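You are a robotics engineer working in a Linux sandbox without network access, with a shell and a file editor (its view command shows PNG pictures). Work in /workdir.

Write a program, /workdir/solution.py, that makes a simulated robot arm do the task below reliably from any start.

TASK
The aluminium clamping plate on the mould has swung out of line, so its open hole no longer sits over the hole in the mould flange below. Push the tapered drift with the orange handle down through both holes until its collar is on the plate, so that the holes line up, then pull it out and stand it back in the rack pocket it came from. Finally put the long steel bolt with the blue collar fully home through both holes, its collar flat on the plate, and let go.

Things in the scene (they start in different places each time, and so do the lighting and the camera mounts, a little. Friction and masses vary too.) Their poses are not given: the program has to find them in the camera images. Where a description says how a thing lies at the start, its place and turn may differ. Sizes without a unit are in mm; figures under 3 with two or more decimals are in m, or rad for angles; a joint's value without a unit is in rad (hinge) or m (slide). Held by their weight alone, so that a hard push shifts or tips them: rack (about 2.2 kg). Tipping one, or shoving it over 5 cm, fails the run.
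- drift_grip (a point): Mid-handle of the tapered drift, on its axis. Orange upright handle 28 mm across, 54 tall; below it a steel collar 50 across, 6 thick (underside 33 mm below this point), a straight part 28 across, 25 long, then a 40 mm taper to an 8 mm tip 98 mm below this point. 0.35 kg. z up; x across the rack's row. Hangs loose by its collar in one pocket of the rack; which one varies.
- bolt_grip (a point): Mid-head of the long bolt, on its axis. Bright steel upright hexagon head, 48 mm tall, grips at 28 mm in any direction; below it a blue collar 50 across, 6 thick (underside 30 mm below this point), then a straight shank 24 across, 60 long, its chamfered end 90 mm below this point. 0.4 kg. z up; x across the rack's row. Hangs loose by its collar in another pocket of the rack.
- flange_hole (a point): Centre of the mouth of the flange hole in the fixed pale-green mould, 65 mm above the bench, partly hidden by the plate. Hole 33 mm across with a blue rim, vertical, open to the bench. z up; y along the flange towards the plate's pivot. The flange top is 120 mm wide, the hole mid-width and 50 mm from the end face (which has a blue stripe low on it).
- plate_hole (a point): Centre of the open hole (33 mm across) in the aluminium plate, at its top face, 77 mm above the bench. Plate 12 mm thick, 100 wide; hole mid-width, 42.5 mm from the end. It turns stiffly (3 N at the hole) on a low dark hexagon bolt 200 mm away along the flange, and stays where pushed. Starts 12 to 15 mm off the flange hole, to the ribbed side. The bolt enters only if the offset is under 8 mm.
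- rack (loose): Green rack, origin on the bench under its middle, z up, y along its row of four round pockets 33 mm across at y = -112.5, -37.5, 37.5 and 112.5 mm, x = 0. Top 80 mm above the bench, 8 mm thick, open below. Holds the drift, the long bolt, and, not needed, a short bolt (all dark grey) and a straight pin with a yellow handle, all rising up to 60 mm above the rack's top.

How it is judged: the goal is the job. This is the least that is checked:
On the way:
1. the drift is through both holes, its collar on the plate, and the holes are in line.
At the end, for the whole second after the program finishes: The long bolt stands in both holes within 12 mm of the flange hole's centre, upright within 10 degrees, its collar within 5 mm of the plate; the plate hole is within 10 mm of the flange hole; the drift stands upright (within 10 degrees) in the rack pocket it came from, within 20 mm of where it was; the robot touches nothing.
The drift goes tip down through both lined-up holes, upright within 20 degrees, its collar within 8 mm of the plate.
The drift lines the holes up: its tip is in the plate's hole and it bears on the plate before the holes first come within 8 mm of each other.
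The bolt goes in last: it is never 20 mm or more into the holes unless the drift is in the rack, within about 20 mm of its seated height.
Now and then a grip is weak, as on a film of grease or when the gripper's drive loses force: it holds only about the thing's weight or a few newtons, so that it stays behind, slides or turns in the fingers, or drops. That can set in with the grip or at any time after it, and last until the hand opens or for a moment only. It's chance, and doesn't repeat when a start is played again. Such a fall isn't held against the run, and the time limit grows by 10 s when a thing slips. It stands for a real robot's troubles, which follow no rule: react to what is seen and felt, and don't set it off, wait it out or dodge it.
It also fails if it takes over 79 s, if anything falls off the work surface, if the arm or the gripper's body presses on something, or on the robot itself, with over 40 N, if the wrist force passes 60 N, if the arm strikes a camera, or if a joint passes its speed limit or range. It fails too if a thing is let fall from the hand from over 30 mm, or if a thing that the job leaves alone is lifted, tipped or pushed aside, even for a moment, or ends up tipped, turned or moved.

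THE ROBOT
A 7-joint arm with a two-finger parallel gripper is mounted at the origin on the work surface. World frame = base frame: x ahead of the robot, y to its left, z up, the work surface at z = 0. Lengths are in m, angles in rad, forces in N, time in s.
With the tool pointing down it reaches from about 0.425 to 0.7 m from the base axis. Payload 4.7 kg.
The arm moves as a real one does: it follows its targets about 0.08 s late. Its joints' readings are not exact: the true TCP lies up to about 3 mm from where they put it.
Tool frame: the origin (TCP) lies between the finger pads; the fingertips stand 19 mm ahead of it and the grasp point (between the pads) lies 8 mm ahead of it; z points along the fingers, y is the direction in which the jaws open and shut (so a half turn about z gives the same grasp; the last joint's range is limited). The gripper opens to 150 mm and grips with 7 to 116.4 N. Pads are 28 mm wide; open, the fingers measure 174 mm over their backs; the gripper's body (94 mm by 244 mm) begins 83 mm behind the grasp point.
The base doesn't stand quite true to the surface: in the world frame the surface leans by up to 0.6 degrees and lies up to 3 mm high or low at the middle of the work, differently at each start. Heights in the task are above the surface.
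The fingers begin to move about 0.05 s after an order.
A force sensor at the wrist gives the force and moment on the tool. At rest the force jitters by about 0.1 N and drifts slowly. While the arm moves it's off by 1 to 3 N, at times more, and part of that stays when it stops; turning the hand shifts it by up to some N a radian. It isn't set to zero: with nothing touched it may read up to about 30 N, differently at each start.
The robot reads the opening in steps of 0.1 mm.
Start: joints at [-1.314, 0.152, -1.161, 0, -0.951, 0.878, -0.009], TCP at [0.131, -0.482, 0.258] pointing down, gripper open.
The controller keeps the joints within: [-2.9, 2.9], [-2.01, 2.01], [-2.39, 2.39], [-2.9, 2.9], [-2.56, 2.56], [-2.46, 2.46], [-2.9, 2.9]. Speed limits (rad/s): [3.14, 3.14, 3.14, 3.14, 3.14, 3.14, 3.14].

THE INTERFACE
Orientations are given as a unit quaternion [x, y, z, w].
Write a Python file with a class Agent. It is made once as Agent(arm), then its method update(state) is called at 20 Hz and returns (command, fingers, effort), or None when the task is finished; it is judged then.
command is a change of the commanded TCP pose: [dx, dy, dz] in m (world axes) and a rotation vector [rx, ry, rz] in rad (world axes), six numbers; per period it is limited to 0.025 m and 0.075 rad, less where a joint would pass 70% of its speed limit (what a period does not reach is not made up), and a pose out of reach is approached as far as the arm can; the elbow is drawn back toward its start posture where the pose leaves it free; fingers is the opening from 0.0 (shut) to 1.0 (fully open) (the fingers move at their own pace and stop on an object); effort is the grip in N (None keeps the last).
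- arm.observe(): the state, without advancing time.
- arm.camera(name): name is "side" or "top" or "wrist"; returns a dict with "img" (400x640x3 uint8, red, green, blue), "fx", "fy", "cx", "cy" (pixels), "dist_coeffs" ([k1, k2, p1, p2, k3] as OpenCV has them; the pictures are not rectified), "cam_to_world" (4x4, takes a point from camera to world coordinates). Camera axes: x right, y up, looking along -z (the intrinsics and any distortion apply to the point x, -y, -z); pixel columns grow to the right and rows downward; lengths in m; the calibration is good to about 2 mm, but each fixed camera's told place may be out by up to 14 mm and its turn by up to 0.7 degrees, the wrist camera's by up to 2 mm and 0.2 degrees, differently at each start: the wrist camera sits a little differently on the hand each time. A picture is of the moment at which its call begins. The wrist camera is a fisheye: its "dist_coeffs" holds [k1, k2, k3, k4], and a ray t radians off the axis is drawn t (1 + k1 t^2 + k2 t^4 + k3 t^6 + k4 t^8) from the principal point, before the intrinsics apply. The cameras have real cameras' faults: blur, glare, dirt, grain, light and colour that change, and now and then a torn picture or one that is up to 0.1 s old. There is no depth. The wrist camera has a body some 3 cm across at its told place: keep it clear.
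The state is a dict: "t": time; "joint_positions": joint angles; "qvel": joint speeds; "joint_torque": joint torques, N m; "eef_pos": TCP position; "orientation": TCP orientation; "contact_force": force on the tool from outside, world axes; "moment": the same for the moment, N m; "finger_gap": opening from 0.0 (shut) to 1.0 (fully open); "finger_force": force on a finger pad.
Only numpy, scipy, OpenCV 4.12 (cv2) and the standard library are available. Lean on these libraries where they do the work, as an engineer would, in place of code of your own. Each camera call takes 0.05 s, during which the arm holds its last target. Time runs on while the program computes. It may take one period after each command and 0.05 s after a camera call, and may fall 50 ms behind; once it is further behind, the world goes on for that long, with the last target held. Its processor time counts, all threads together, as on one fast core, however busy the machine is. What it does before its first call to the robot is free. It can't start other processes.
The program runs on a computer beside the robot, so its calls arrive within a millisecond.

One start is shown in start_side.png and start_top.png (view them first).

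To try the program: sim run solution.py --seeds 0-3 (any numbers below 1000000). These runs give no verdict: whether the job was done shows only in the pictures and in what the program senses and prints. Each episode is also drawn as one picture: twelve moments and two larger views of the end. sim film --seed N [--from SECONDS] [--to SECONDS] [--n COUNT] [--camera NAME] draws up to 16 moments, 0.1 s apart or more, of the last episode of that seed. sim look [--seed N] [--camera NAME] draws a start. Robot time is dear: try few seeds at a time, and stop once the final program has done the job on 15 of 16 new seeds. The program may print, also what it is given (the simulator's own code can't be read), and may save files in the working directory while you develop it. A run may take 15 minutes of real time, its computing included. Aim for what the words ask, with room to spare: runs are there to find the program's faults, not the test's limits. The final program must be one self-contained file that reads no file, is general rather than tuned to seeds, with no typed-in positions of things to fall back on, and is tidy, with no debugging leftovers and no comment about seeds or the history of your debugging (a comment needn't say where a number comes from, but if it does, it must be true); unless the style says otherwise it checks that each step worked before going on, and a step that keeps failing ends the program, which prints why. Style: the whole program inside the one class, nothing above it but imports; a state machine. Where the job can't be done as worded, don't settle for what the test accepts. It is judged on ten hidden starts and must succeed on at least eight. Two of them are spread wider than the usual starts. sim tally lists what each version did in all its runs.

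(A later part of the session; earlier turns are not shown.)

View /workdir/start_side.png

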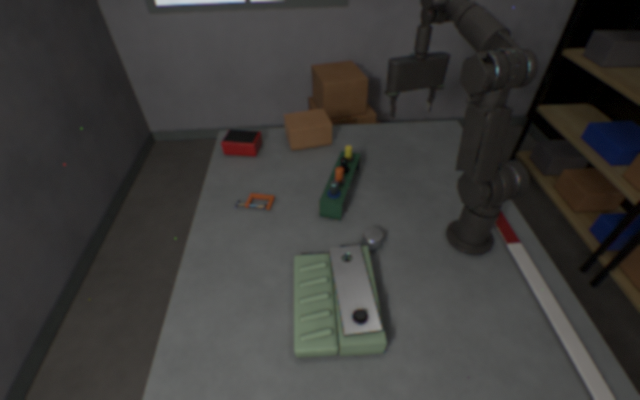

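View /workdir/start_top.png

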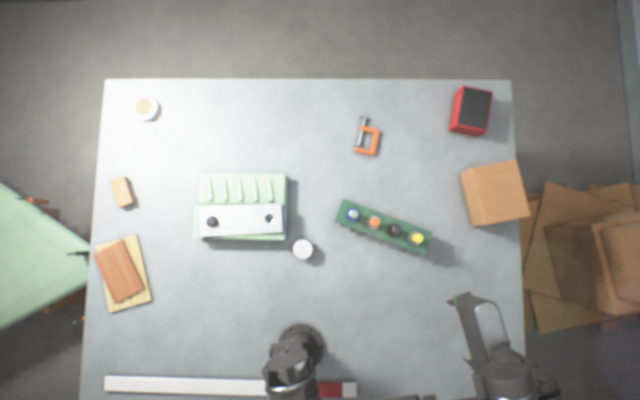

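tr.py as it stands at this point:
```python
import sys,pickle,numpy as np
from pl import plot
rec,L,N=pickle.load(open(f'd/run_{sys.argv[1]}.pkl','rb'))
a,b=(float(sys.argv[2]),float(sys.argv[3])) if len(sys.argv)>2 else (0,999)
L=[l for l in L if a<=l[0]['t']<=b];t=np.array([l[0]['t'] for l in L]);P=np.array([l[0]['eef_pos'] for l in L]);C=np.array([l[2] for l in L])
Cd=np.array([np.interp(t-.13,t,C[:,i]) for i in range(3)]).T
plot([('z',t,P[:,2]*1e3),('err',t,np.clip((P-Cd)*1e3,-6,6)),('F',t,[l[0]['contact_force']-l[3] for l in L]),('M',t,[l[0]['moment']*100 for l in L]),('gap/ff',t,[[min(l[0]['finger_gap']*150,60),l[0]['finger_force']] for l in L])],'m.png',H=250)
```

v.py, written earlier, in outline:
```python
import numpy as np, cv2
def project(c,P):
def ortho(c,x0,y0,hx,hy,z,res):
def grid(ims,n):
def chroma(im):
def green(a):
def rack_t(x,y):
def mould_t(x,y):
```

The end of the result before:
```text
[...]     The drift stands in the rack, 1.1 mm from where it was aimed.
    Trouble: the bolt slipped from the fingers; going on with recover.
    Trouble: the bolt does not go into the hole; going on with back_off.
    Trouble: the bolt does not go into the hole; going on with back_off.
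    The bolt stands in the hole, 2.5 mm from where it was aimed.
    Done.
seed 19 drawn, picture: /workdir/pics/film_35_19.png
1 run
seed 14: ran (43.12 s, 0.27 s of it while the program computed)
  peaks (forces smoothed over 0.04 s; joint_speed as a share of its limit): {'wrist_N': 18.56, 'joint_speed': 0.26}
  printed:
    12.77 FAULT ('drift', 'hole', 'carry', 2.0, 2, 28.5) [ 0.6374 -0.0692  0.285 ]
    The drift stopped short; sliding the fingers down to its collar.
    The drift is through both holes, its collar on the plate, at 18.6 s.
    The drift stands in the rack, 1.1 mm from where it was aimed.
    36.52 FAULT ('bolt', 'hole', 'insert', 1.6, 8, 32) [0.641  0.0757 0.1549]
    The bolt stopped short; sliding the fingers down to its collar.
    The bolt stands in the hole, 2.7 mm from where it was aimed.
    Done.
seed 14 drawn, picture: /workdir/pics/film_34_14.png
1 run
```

```bash
cd /workdir; python3 tr.py 19 29 46; python3 -c "
import pickle,numpy as np,glob
for f in sorted(glob.glob('d/run_*.pkl')):
  rec,L,N=pickle.load(open(f,'rb'))
  q=np.array([l[0]['joint_positions'] for l in L]);P=np.array([l[0]['eef_pos'] for l in L]);r=np.hypot(P[:,0],P[:,1])
  print(f,r.min().round(3),r.max().round(3),q.min(0).round(2),q.max(0).round(2))
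"
```

View /workdir/m.png

```text
d/run_1.pkl 0.489 0.69 [-1.32  0.14 -1.26 -0.02 -0.97  0.69 -0.01] [ 0.5   0.75 -0.43  0.   -0.63  1.32  1.8 ]
d/run_10.pkl 0.469 0.619 [-1.32  0.08 -1.39 -0.01 -0.99  0.65 -0.01] [ 0.43  0.49 -0.76  0.   -0.78  1.09  2.16]
d/run_100.pkl 0.496 0.692 [-1.32  0.16 -1.17 -0.01 -0.96  0.75 -0.01] [ 0.29  0.75 -0.38  0.01 -0.65  1.34  2.1 ]
d/run_101.pkl 0.435 0.666 [-1.31 -0.02 -1.51 -0.01 -1.03  0.6  -0.01] [ 0.31  0.64 -0.55  0.   -0.71  1.22  1.81]
d/run_102.pkl 0.451 0.516 [-1.31  0.03 -1.57 -0.01 -1.01  0.58 -0.01] [ 0.58  0.19 -1.13  0.01 -0.86  0.91  2.26]
d/run_103.pkl 0.43 0.639 [-1.31 -0.03 -1.56 -0.01 -1.03  0.58 -0.01] [ 0.38  0.55 -0.68  0.   -0.75  1.13  1.73]
d/run_104.pkl 0.423 0.599 [-1.32 -0.06 -1.57 -0.01 -1.03  0.58 -0.01] [ 0.33  0.45 -0.82  0.   -0.78  1.05  2.07]
d/run_105.pkl 0.458 0.591 [-1.32  0.05 -1.51 -0.01 -1.    0.61 -0.01] [ 0.57  0.4  -0.92  0.01 -0.82  1.01  2.17]
d/run_106.pkl 0.496 0.68 [-1.31  0.16 -1.17 -0.01 -0.96  0.87 -0.01] [ 0.38  0.71 -0.43  0.   -0.68  1.32  1.97]
d/run_107.pkl 0.463 0.628 [-1.32  0.06 -1.43 -0.01 -1.    0.64 -0.01] [ 0.35  0.53 -0.69  0.   -0.75  1.12  1.76]
d/run_11.pkl 0.456 0.637 [-1.31  0.04 -1.62 -0.01 -0.99  0.56 -0.01] [ 0.44  0.56 -0.69  0.   -0.74  1.12  2.24]
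d/run_12.pkl 0.409 0.525 [-1.31 -0.08 -1.6  -0.01 -1.05  0.57 -0.01] [ 0.44  0.22 -1.11  0.   -0.85  0.92  2.19]
d/run_13.pkl 0.496 0.691 [-1.32  0.16 -1.29 -0.01 -0.96  0.68 -0.01] [ 0.42  0.73 -0.46  0.   -0.68  1.28  2.12]
d/run_14.pkl 0.496 0.654 [-1.31  0.16 -1.25 -0.01 -0.96  0.71 -0.01] [ 0.27  0.61 -0.56  0.   -0.73  1.22  1.59]
d/run_15.pkl 0.497 0.599 [-1.31  0.16 -1.26 -0.01 -0.96  0.69 -0.01] [ 0.5   0.42 -0.87  0.   -0.8   1.03  2.3 ]
d/run_16.pkl 0.495 0.667 [-1.32  0.16 -1.17 -0.01 -0.96  0.75 -0.01] [ 0.74  0.66 -0.49  0.   -0.71  1.26  2.31]
d/run_17.pkl 0.49 0.639 [-1.31  0.13 -1.31 -0.01 -0.97  0.68 -0.01] [ 0.36  0.54 -0.66  0.   -0.75  1.15  1.99]
d/run_18.pkl 0.496 0.627 [-1.31  0.16 -1.44 -0.01 -0.96  0.62 -0.01] [ 0.62  0.52 -0.72  0.01 -0.76  1.11  2.41]
d/run_19.pkl 0.46 0.682 [-1.31  0.04 -1.45 -0.01 -0.98  0.62 -0.01] [ 0.43  0.69 -0.51  0.01 -0.7   1.27  2.22]
d/run_2.pkl 0.49 0.66 [-1.31  0.13 -1.39 -0.01 -0.97  0.64 -0.01] [ 0.34  0.62 -0.68  0.   -0.75  1.13  2.13]
d/run_3.pkl 0.409 0.515 [-1.31 -0.09 -1.66 -0.01 -1.05  0.55 -0.01] [ 0.62  0.22 -1.08  0.   -0.84  0.93  2.12]
d/run_5.pkl 0.496 0.675 [-1.31  0.16 -1.17 -0.01 -0.96  0.74 -0.01] [ 0.4   0.66 -0.53  0.   -0.71  1.24  2.1 ]
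d/run_6.pkl 0.496 0.69 [-1.32  0.16 -1.23 -0.01 -0.96  0.71 -0.01] [ 0.49  0.72 -0.44  0.   -0.68  1.29  2.08]
d/run_7.pkl 0.424 0.669 [-1.31 -0.04 -1.57 -0.01 -1.04  0.59 -0.01] [ 0.31  0.64 -0.56  0.   -0.72  1.21  2.02]
d/run_8.pkl 0.484 0.671 [-1.32  0.11 -1.36 -0.01 -0.97  0.66 -0.01] [ 0.3   0.66 -0.52  0.01 -0.71  1.24  1.69]
d/run_9.pkl 0.407 0.665 [-1.32 -0.09 -1.68 -0.01 -1.05  0.55 -0.01] [ 0.24  0.64 -0.6   0.   -0.72  1.17  1.67]
```

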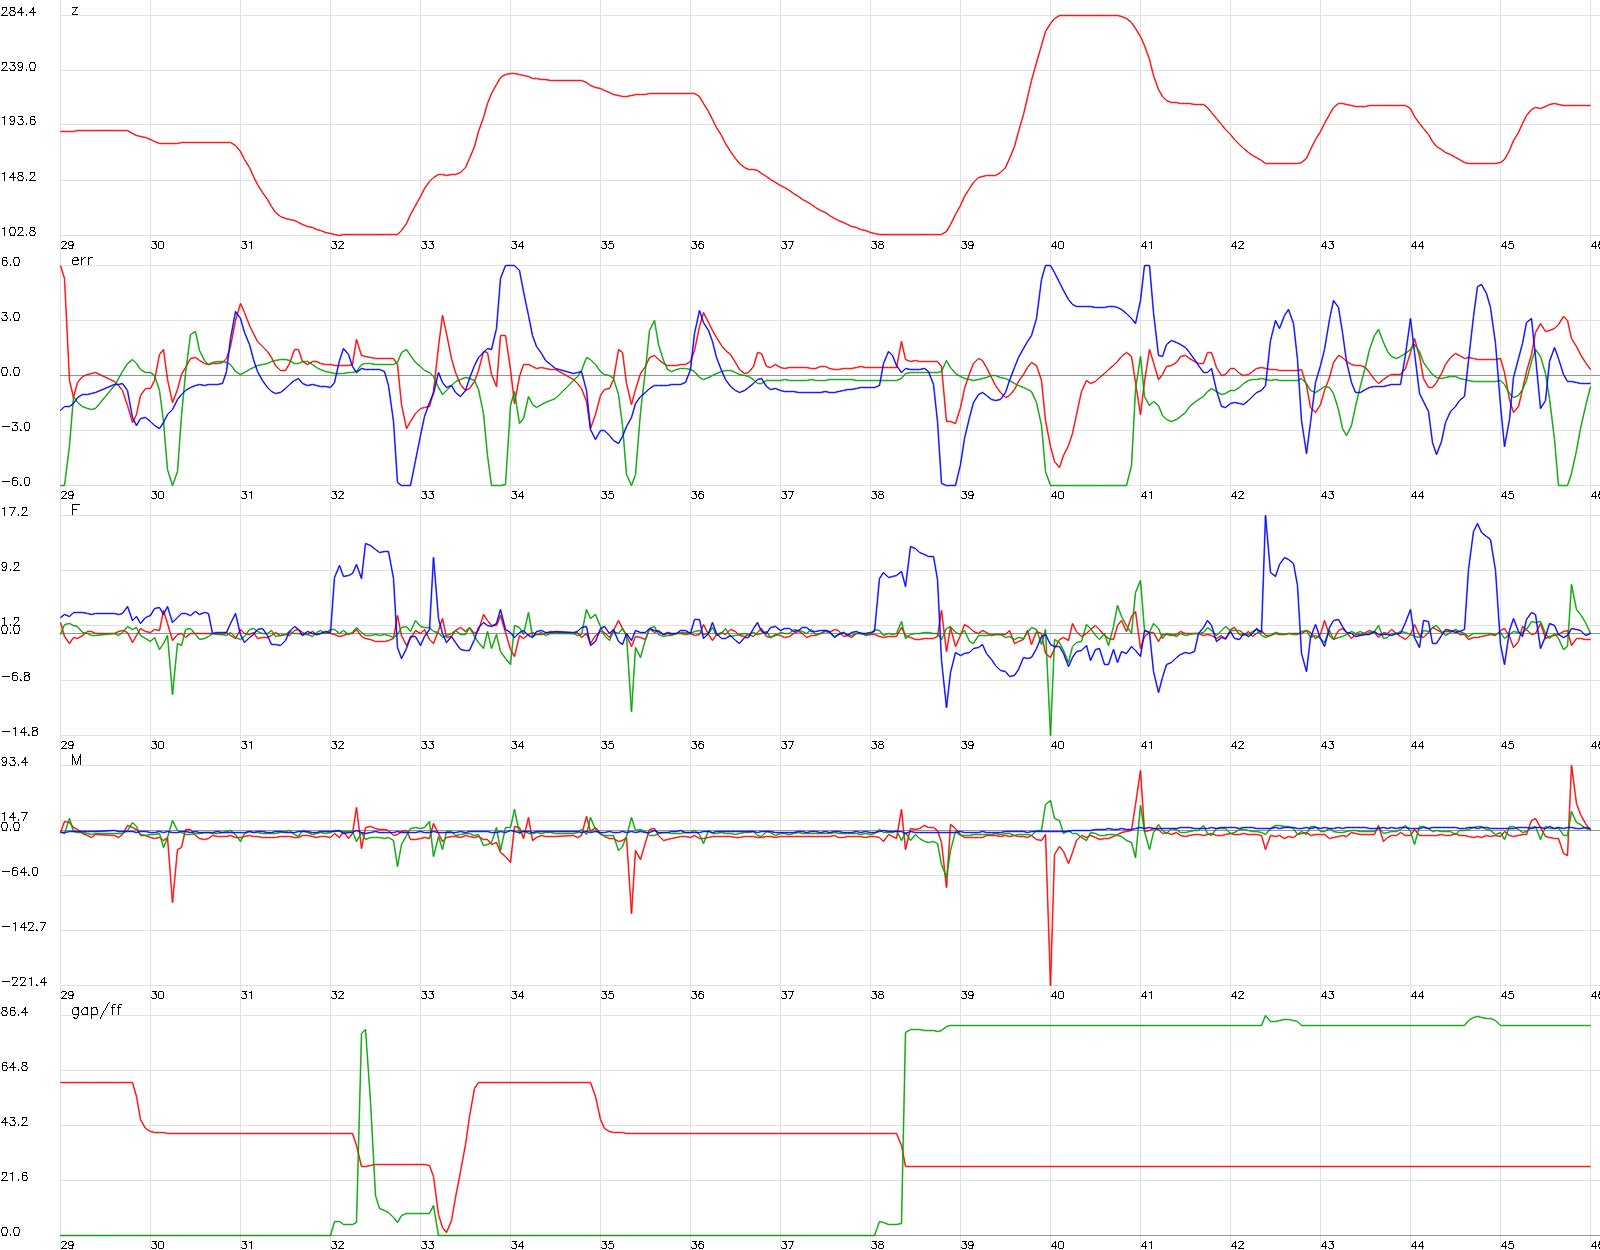

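```bash
cd /workdir; for r in 2000-2003 2004-2007 2008-2011 2012-2015; do sim run solution.py --seeds $r > val_$r.txt 2>&1 & done; wait; cat val_*.txt | cut -c1-140
```

```text
seed 2000: ran (43.69 s, 0.19 s of it while the program computed)
  peaks (forces smoothed over 0.04 s; joint_speed as a share of its limit): {'wrist_N': 15.74, 'joint_speed': 0.25}
  printed:
    The drift is through both holes, its collar on the plate, at 19.8 s.
    The drift stands in the rack, 0.0 mm from where it was aimed.
    The bolt stands in the hole, 2.2 mm from where it was aimed.
    Done.
seed 2001: ran (39.83 s, 0.17 s of it while the program computed)
  peaks (forces smoothed over 0.04 s; joint_speed as a share of its limit): {'wrist_N': 15.09, 'joint_speed': 0.4}
  printed:
    The drift is through both holes, its collar on the plate, at 17.3 s.
    The drift stands in the rack, 0.7 mm from where it was aimed.
    The bolt stands in the hole, 2.1 mm from where it was aimed.
    Done.
seed 2002: ran (40.65 s, 0.2 s of it while the program computed)
  peaks (forces smoothed over 0.04 s; joint_speed as a share of its limit): {'wrist_N': 13.92, 'joint_speed': 0.29}
  printed:
    The drift is through both holes, its collar on the plate, at 17.8 s.
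    The drift stands in the rack, 1.1 mm from where it was aimed.
    The bolt stands in the hole, 1.4 mm from where it was aimed.
    Done.
seed 2003: ran (41.25 s, 0.2 s of it while the program computed)
  peaks (forces smoothed over 0.04 s; joint_speed as a share of its limit): {'wrist_N': 16.91, 'joint_speed': 0.33}
  printed:
    The drift is through both holes, its collar on the plate, at 16.8 s.
    The drift stands in the rack, 0.7 mm from where it was aimed.
    The bolt stands in the hole, 0.7 mm from where it was aimed.
    Done.
seed 2000 drawn, picture: /workdir/pics/film_51_2000.png
seed 2001 drawn, picture: /workdir/pics/film_51_2001.png
seed 2002 drawn, picture: /workdir/pics/film_51_2002.png
seed 2003 drawn, picture: /workdir/pics/film_51_2003.png
4 run
seed 2004: ran (40.48 s, 0.18 s of it while the program computed)
  peaks (forces smoothed over 0.04 s; joint_speed as a share of its limit): {'wrist_N': 15.22, 'joint_speed': 0.31}
  printed:
    The drift is through both holes, its collar on the plate, at 17.5 s.
    The drift stands in the rack, 0.5 mm from where it was aimed.
    The bolt stands in the hole, 1.1 mm from where it was aimed.
    Done.
seed 2005: ran (38.58 s, 0.18 s of it while the program computed)
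  peaks (forces smoothed over 0.04 s; joint_speed as a share of its limit): {'wrist_N': 16.57, 'joint_speed': 0.32}
  printed:
    The drift is through both holes, its collar on the plate, at 16.9 s.
    The drift stands in the rack, 3.6 mm from where it was aimed.
    The bolt stands in the hole, 2.5 mm from where it was aimed.
    Done.
seed 2006: ran (40.18 s, 0.18 s of it while the program computed)
  peaks (forces smoothed over 0.04 s; joint_speed as a share of its limit): {'wrist_N': 15.92, 'joint_speed': 0.26}
  printed:
    The drift is through both holes, its collar on the plate, at 18.0 s.
    The drift stands in the rack, 1.1 mm from where it was aimed.
    The bolt stands in the hole, 1.0 mm from where it was aimed.
    Done.
seed 2007: ran (39.51 s, 0.26 s of it while the program computed)
  peaks (forces smoothed over 0.04 s; joint_speed as a share of its limit): {'wrist_N': 17.07, 'joint_speed': 0.28}
  printed:
    The drift is through both holes, its collar on the plate, at 17.3 s.
    The drift stands in the rack, 1.1 mm from where it was aimed.
    The bolt stands in the hole, 3.4 mm from where it was aimed.
    Done.
seed 2004 drawn, picture: /workdir/pics/film_44_2004.png
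seed 2005 drawn, picture: /workdir/pics/film_44_2005.png
seed 2006 drawn, picture: /workdir/pics/film_44_2006.png
seed 2007 drawn, picture: /workdir/pics/film_44_2007.png
4 run
seed 2008: ran (42.58 s, 0.18 s of it while the program computed)
  peaks (forces smoothed over 0.04 s; joint_speed as a share of its limit): {'wrist_N': 16.4, 'joint_speed': 0.41}
  printed:
    The drift is through both holes, its collar on the plate, at 18.3 s.
    The drift stands in the rack, 0.0 mm from where it was aimed.
    The bolt stands in the hole, 0.7 mm from where it was aimed.
    Done.
seed 2009: ran (40.23 s, 0.18 s of it while the program computed)
  peaks (forces smoothed over 0.04 s; joint_speed as a share of its limit): {'wrist_N': 18.35, 'joint_speed': 0.3}
  printed:
    The drift is through both holes, its collar on the plate, at 17.3 s.
    The drift stands in the rack, 0.5 mm from where it was aimed.
    The bolt stands in the hole, 0.5 mm from where it was aimed.
    Done.
seed 2010: ran (40.38 s, 0.17 s of it while the program computed)
  peaks (forces smoothed over 0.04 s; joint_speed as a share of its limit): {'wrist_N': 18.68, 'joint_speed': 0.37}
  printed:
    The drift is through both holes, its collar on the plate, at 17.9 s.
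    The drift stands in the rack, 1.1 mm from where it was aimed.
    The bolt stands in the hole, 0.5 mm from where it was aimed.
    Done.
seed 2011: ran (38.73 s, 0.17 s of it while the program computed)
  peaks (forces smoothed over 0.04 s; joint_speed as a share of its limit): {'wrist_N': 17.98, 'joint_speed': 0.35}
  printed:
    The drift is through both holes, its collar on the plate, at 16.5 s.
    The drift stands in the rack, 1.4 mm from where it was aimed.
    The bolt stands in the hole, 0.7 mm from where it was aimed.
    Done.
seed 2008 drawn, picture: /workdir/pics/film_39_2008.png
seed 2009 drawn, picture: /workdir/pics/film_39_2009.png
seed 2010 drawn, picture: /workdir/pics/film_39_2010.png
seed 2011 drawn, picture: /workdir/pics/film_39_2011.png
4 run
seed 2012: ran (37.36 s, 0.16 s of it while the program computed)
  peaks (forces smoothed over 0.04 s; joint_speed as a share of its limit): {'wrist_N': 16.32, 'joint_speed': 0.38}
  printed:
    The drift is through both holes, its collar on the plate, at 15.8 s.
    The drift stands in the rack, 1.8 mm from where it was aimed.
    The bolt stands in the hole, 0.5 mm from where it was aimed.
    Done.
seed 2013: ran (40.17 s, 0.17 s of it while the program computed)
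  peaks (forces smoothed over 0.04 s; joint_speed as a share of its limit): {'wrist_N': 15.09, 'joint_speed': 0.32}
  printed:
    The drift is through both holes, its collar on the plate, at 16.8 s.
    The drift stands in the rack, 0.5 mm from where it was aimed.
    The bolt stands in the hole, 0.5 mm from where it was aimed.
    Done.
seed 2014: ran (40.81 s, 0.21 s of it while the program computed)
  peaks (forces smoothed over 0.04 s; joint_speed as a share of its limit): {'wrist_N': 19.09, 'joint_speed': 0.31}
  printed:
    The drift is through both holes, its collar on the plate, at 17.6 s.
    The drift stands in the rack, 1.6 mm from where it was aimed.
    The bolt stands in the hole, 2.5 mm from where it was aimed.
    Done.
seed 2015: ran (40.69 s, 0.19 s of it while the program computed)
  peaks (forces smoothed over 0.04 s; joint_speed as a share of its limit): {'wrist_N': 18.89, 'joint_speed': 0.25}
  printed:
    The drift is through both holes, its collar on the plate, at 18.4 s.
    The drift stands in the rack, 1.5 mm from where it was aimed.
    The bolt stands in the hole, 0.5 mm from where it was aimed.
    Done.
seed 2012 drawn, picture: /workdir/pics/film_47_2012.png
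seed 2013 drawn, picture: /workdir/pics/film_47_2013.png
seed 2014 drawn, picture: /workdir/pics/film_47_2014.png
seed 2015 drawn, picture: /workdir/pics/film_47_2015.png
4 run
```

```bash
cd /workdir; python3 -c "
from v import *
import glob
o=[]
for s in range(2000,2016):
    im=cv2.imread(glob.glob(f'pics/film_*_{s}.png')[0]);a=np.hstack([im[800:960,190:390],im[790:1010,720:1090][:160*0+220][:220]][:1]);b=cv2.resize(im[770:1010,720:1090],(370,240));a=cv2.resize(a,(300,240));t=np.hstack([a,b]);cv2.putText(t,str(s),(5,20),0,.7,(0,255,255),2);o.append(t)
cv2.imwrite('m.png',grid(o,3))"; sim film --seed 2005 --from 14.6 --to 18 --n 12 --camera wrist; sim tally | tail -8
```

View /workdir/m.png

```text
picture: /workdir/pics/part_0_2005.png
version 26, dev_105.py: 1 runs, on seeds 105; peak wrist force 20 N, highest fall 0 mm, largest shift of a thing to be left alone 1 mm
version 27, dev_102.py: 1 runs, on seeds 102; peak wrist force 19 N, highest fall 0 mm, largest shift of a thing to be left alone 2 mm
version 28, dev_101.py: 1 runs, on seeds 101; peak wrist force 14 N, highest fall 0 mm, largest shift of a thing to be left alone 3 mm
version 29, dev_14.py: 1 runs, on seeds 14; peak wrist force 19 N, highest fall 38 mm, largest shift of a thing to be left alone 1 mm
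version 30, dev_16.py: 1 runs, on seeds 16; peak wrist force 15 N, highest fall 0 mm, largest shift of a thing to be left alone 1 mm
version 31, dev_17.py: 1 runs, on seeds 17; peak wrist force 14 N, highest fall 0 mm, largest shift of a thing to be left alone 0 mm
version 32, dev_19.py: 1 runs, on seeds 19; peak wrist force 17 N, highest fall 0 mm, largest shift of a thing to be left alone 1 mm
version 33, solution.py as it stands: 16 runs, on seeds 2000-2015; peak wrist force 19 N, highest fall 0 mm, largest shift of a thing to be left alone 4 mm
```

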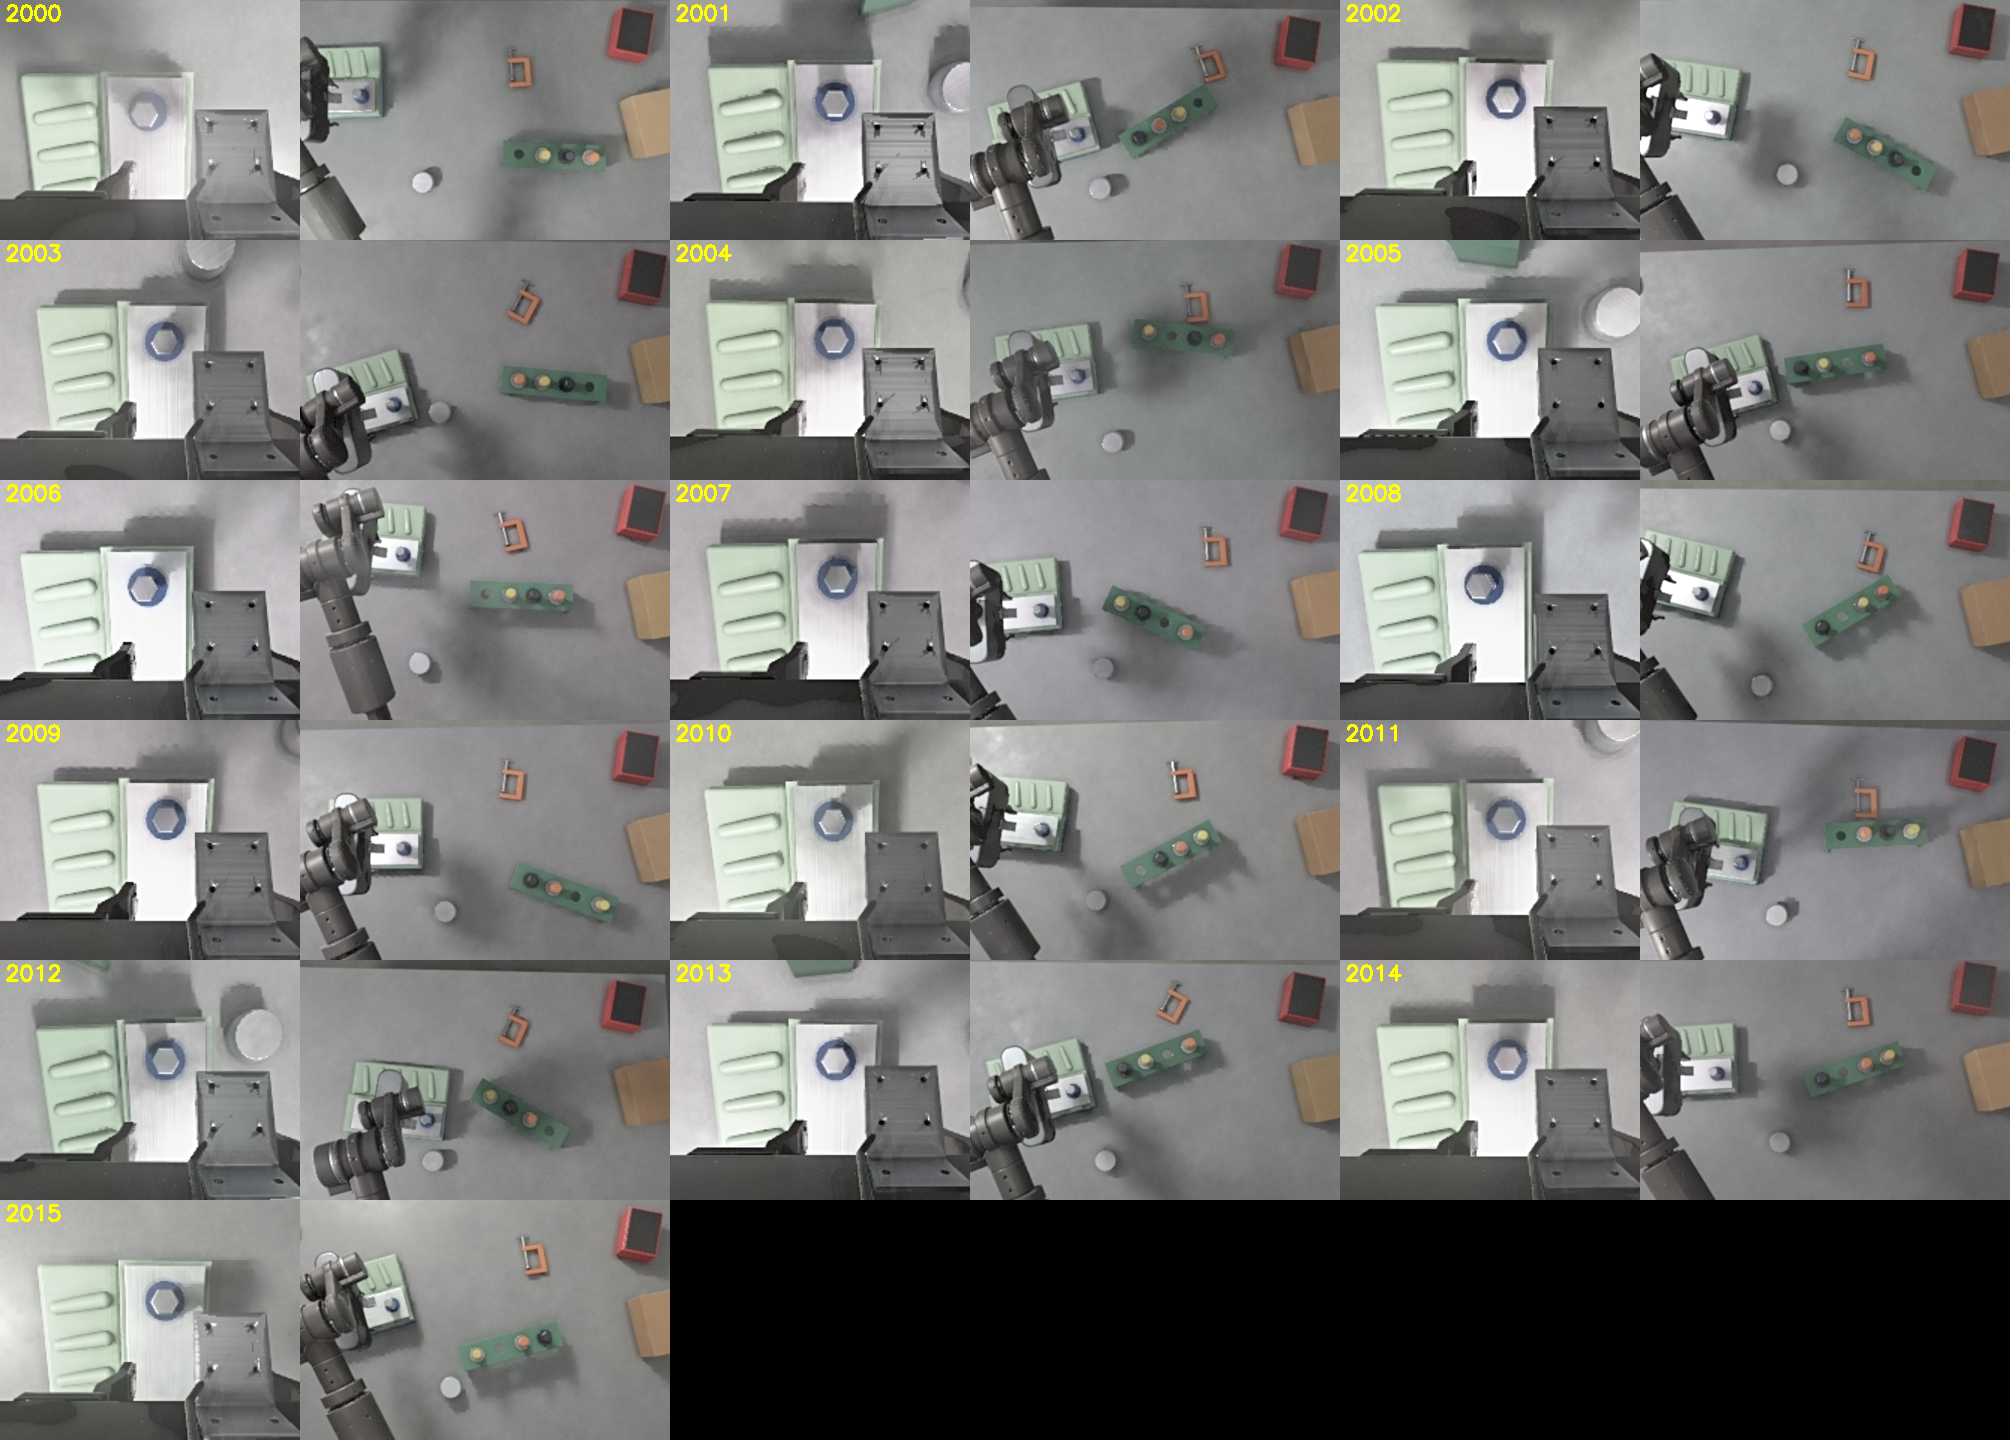

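```bash
cd /workdir; sim tally | cut -c1-190
```

View /workdir/pics/part_0_2005.png

```text
versions 1-21: 24 runs
version 22, dev_106.py: 1 runs, on seeds 106; peak wrist force 14 N, highest fall 0 mm, largest shift of a thing to be left alone 1 mm
version 23, dev_103.py: 1 runs, on seeds 103; peak wrist force 15 N, highest fall 0 mm, largest shift of a thing to be left alone 3 mm
version 24, dev_100.py: 1 runs, on seeds 100; peak wrist force 16 N, highest fall 0 mm, largest shift of a thing to be left alone 1 mm
version 25, dev_107.py: 1 runs, on seeds 107; peak wrist force 18 N, highest fall 0 mm, largest shift of a thing to be left alone 1 mm
version 26, dev_105.py: 1 runs, on seeds 105; peak wrist force 20 N, highest fall 0 mm, largest shift of a thing to be left alone 1 mm
version 27, dev_102.py: 1 runs, on seeds 102; peak wrist force 19 N, highest fall 0 mm, largest shift of a thing to be left alone 2 mm
version 28, dev_101.py: 1 runs, on seeds 101; peak wrist force 14 N, highest fall 0 mm, largest shift of a thing to be left alone 3 mm
version 29, dev_14.py: 1 runs, on seeds 14; peak wrist force 19 N, highest fall 38 mm, largest shift of a thing to be left alone 1 mm
version 30, dev_16.py: 1 runs, on seeds 16; peak wrist force 15 N, highest fall 0 mm, largest shift of a thing to be left alone 1 mm
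version 31, dev_17.py: 1 runs, on seeds 17; peak wrist force 14 N, highest fall 0 mm, largest shift of a thing to be left alone 0 mm
version 32, dev_19.py: 1 runs, on seeds 19; peak wrist force 17 N, highest fall 0 mm, largest shift of a thing to be left alone 1 mm
version 33, solution.py as it stands: 16 runs, on seeds 2000-2015; peak wrist force 19 N, highest fall 0 mm, largest shift of a thing to be left alone 4 mm
```

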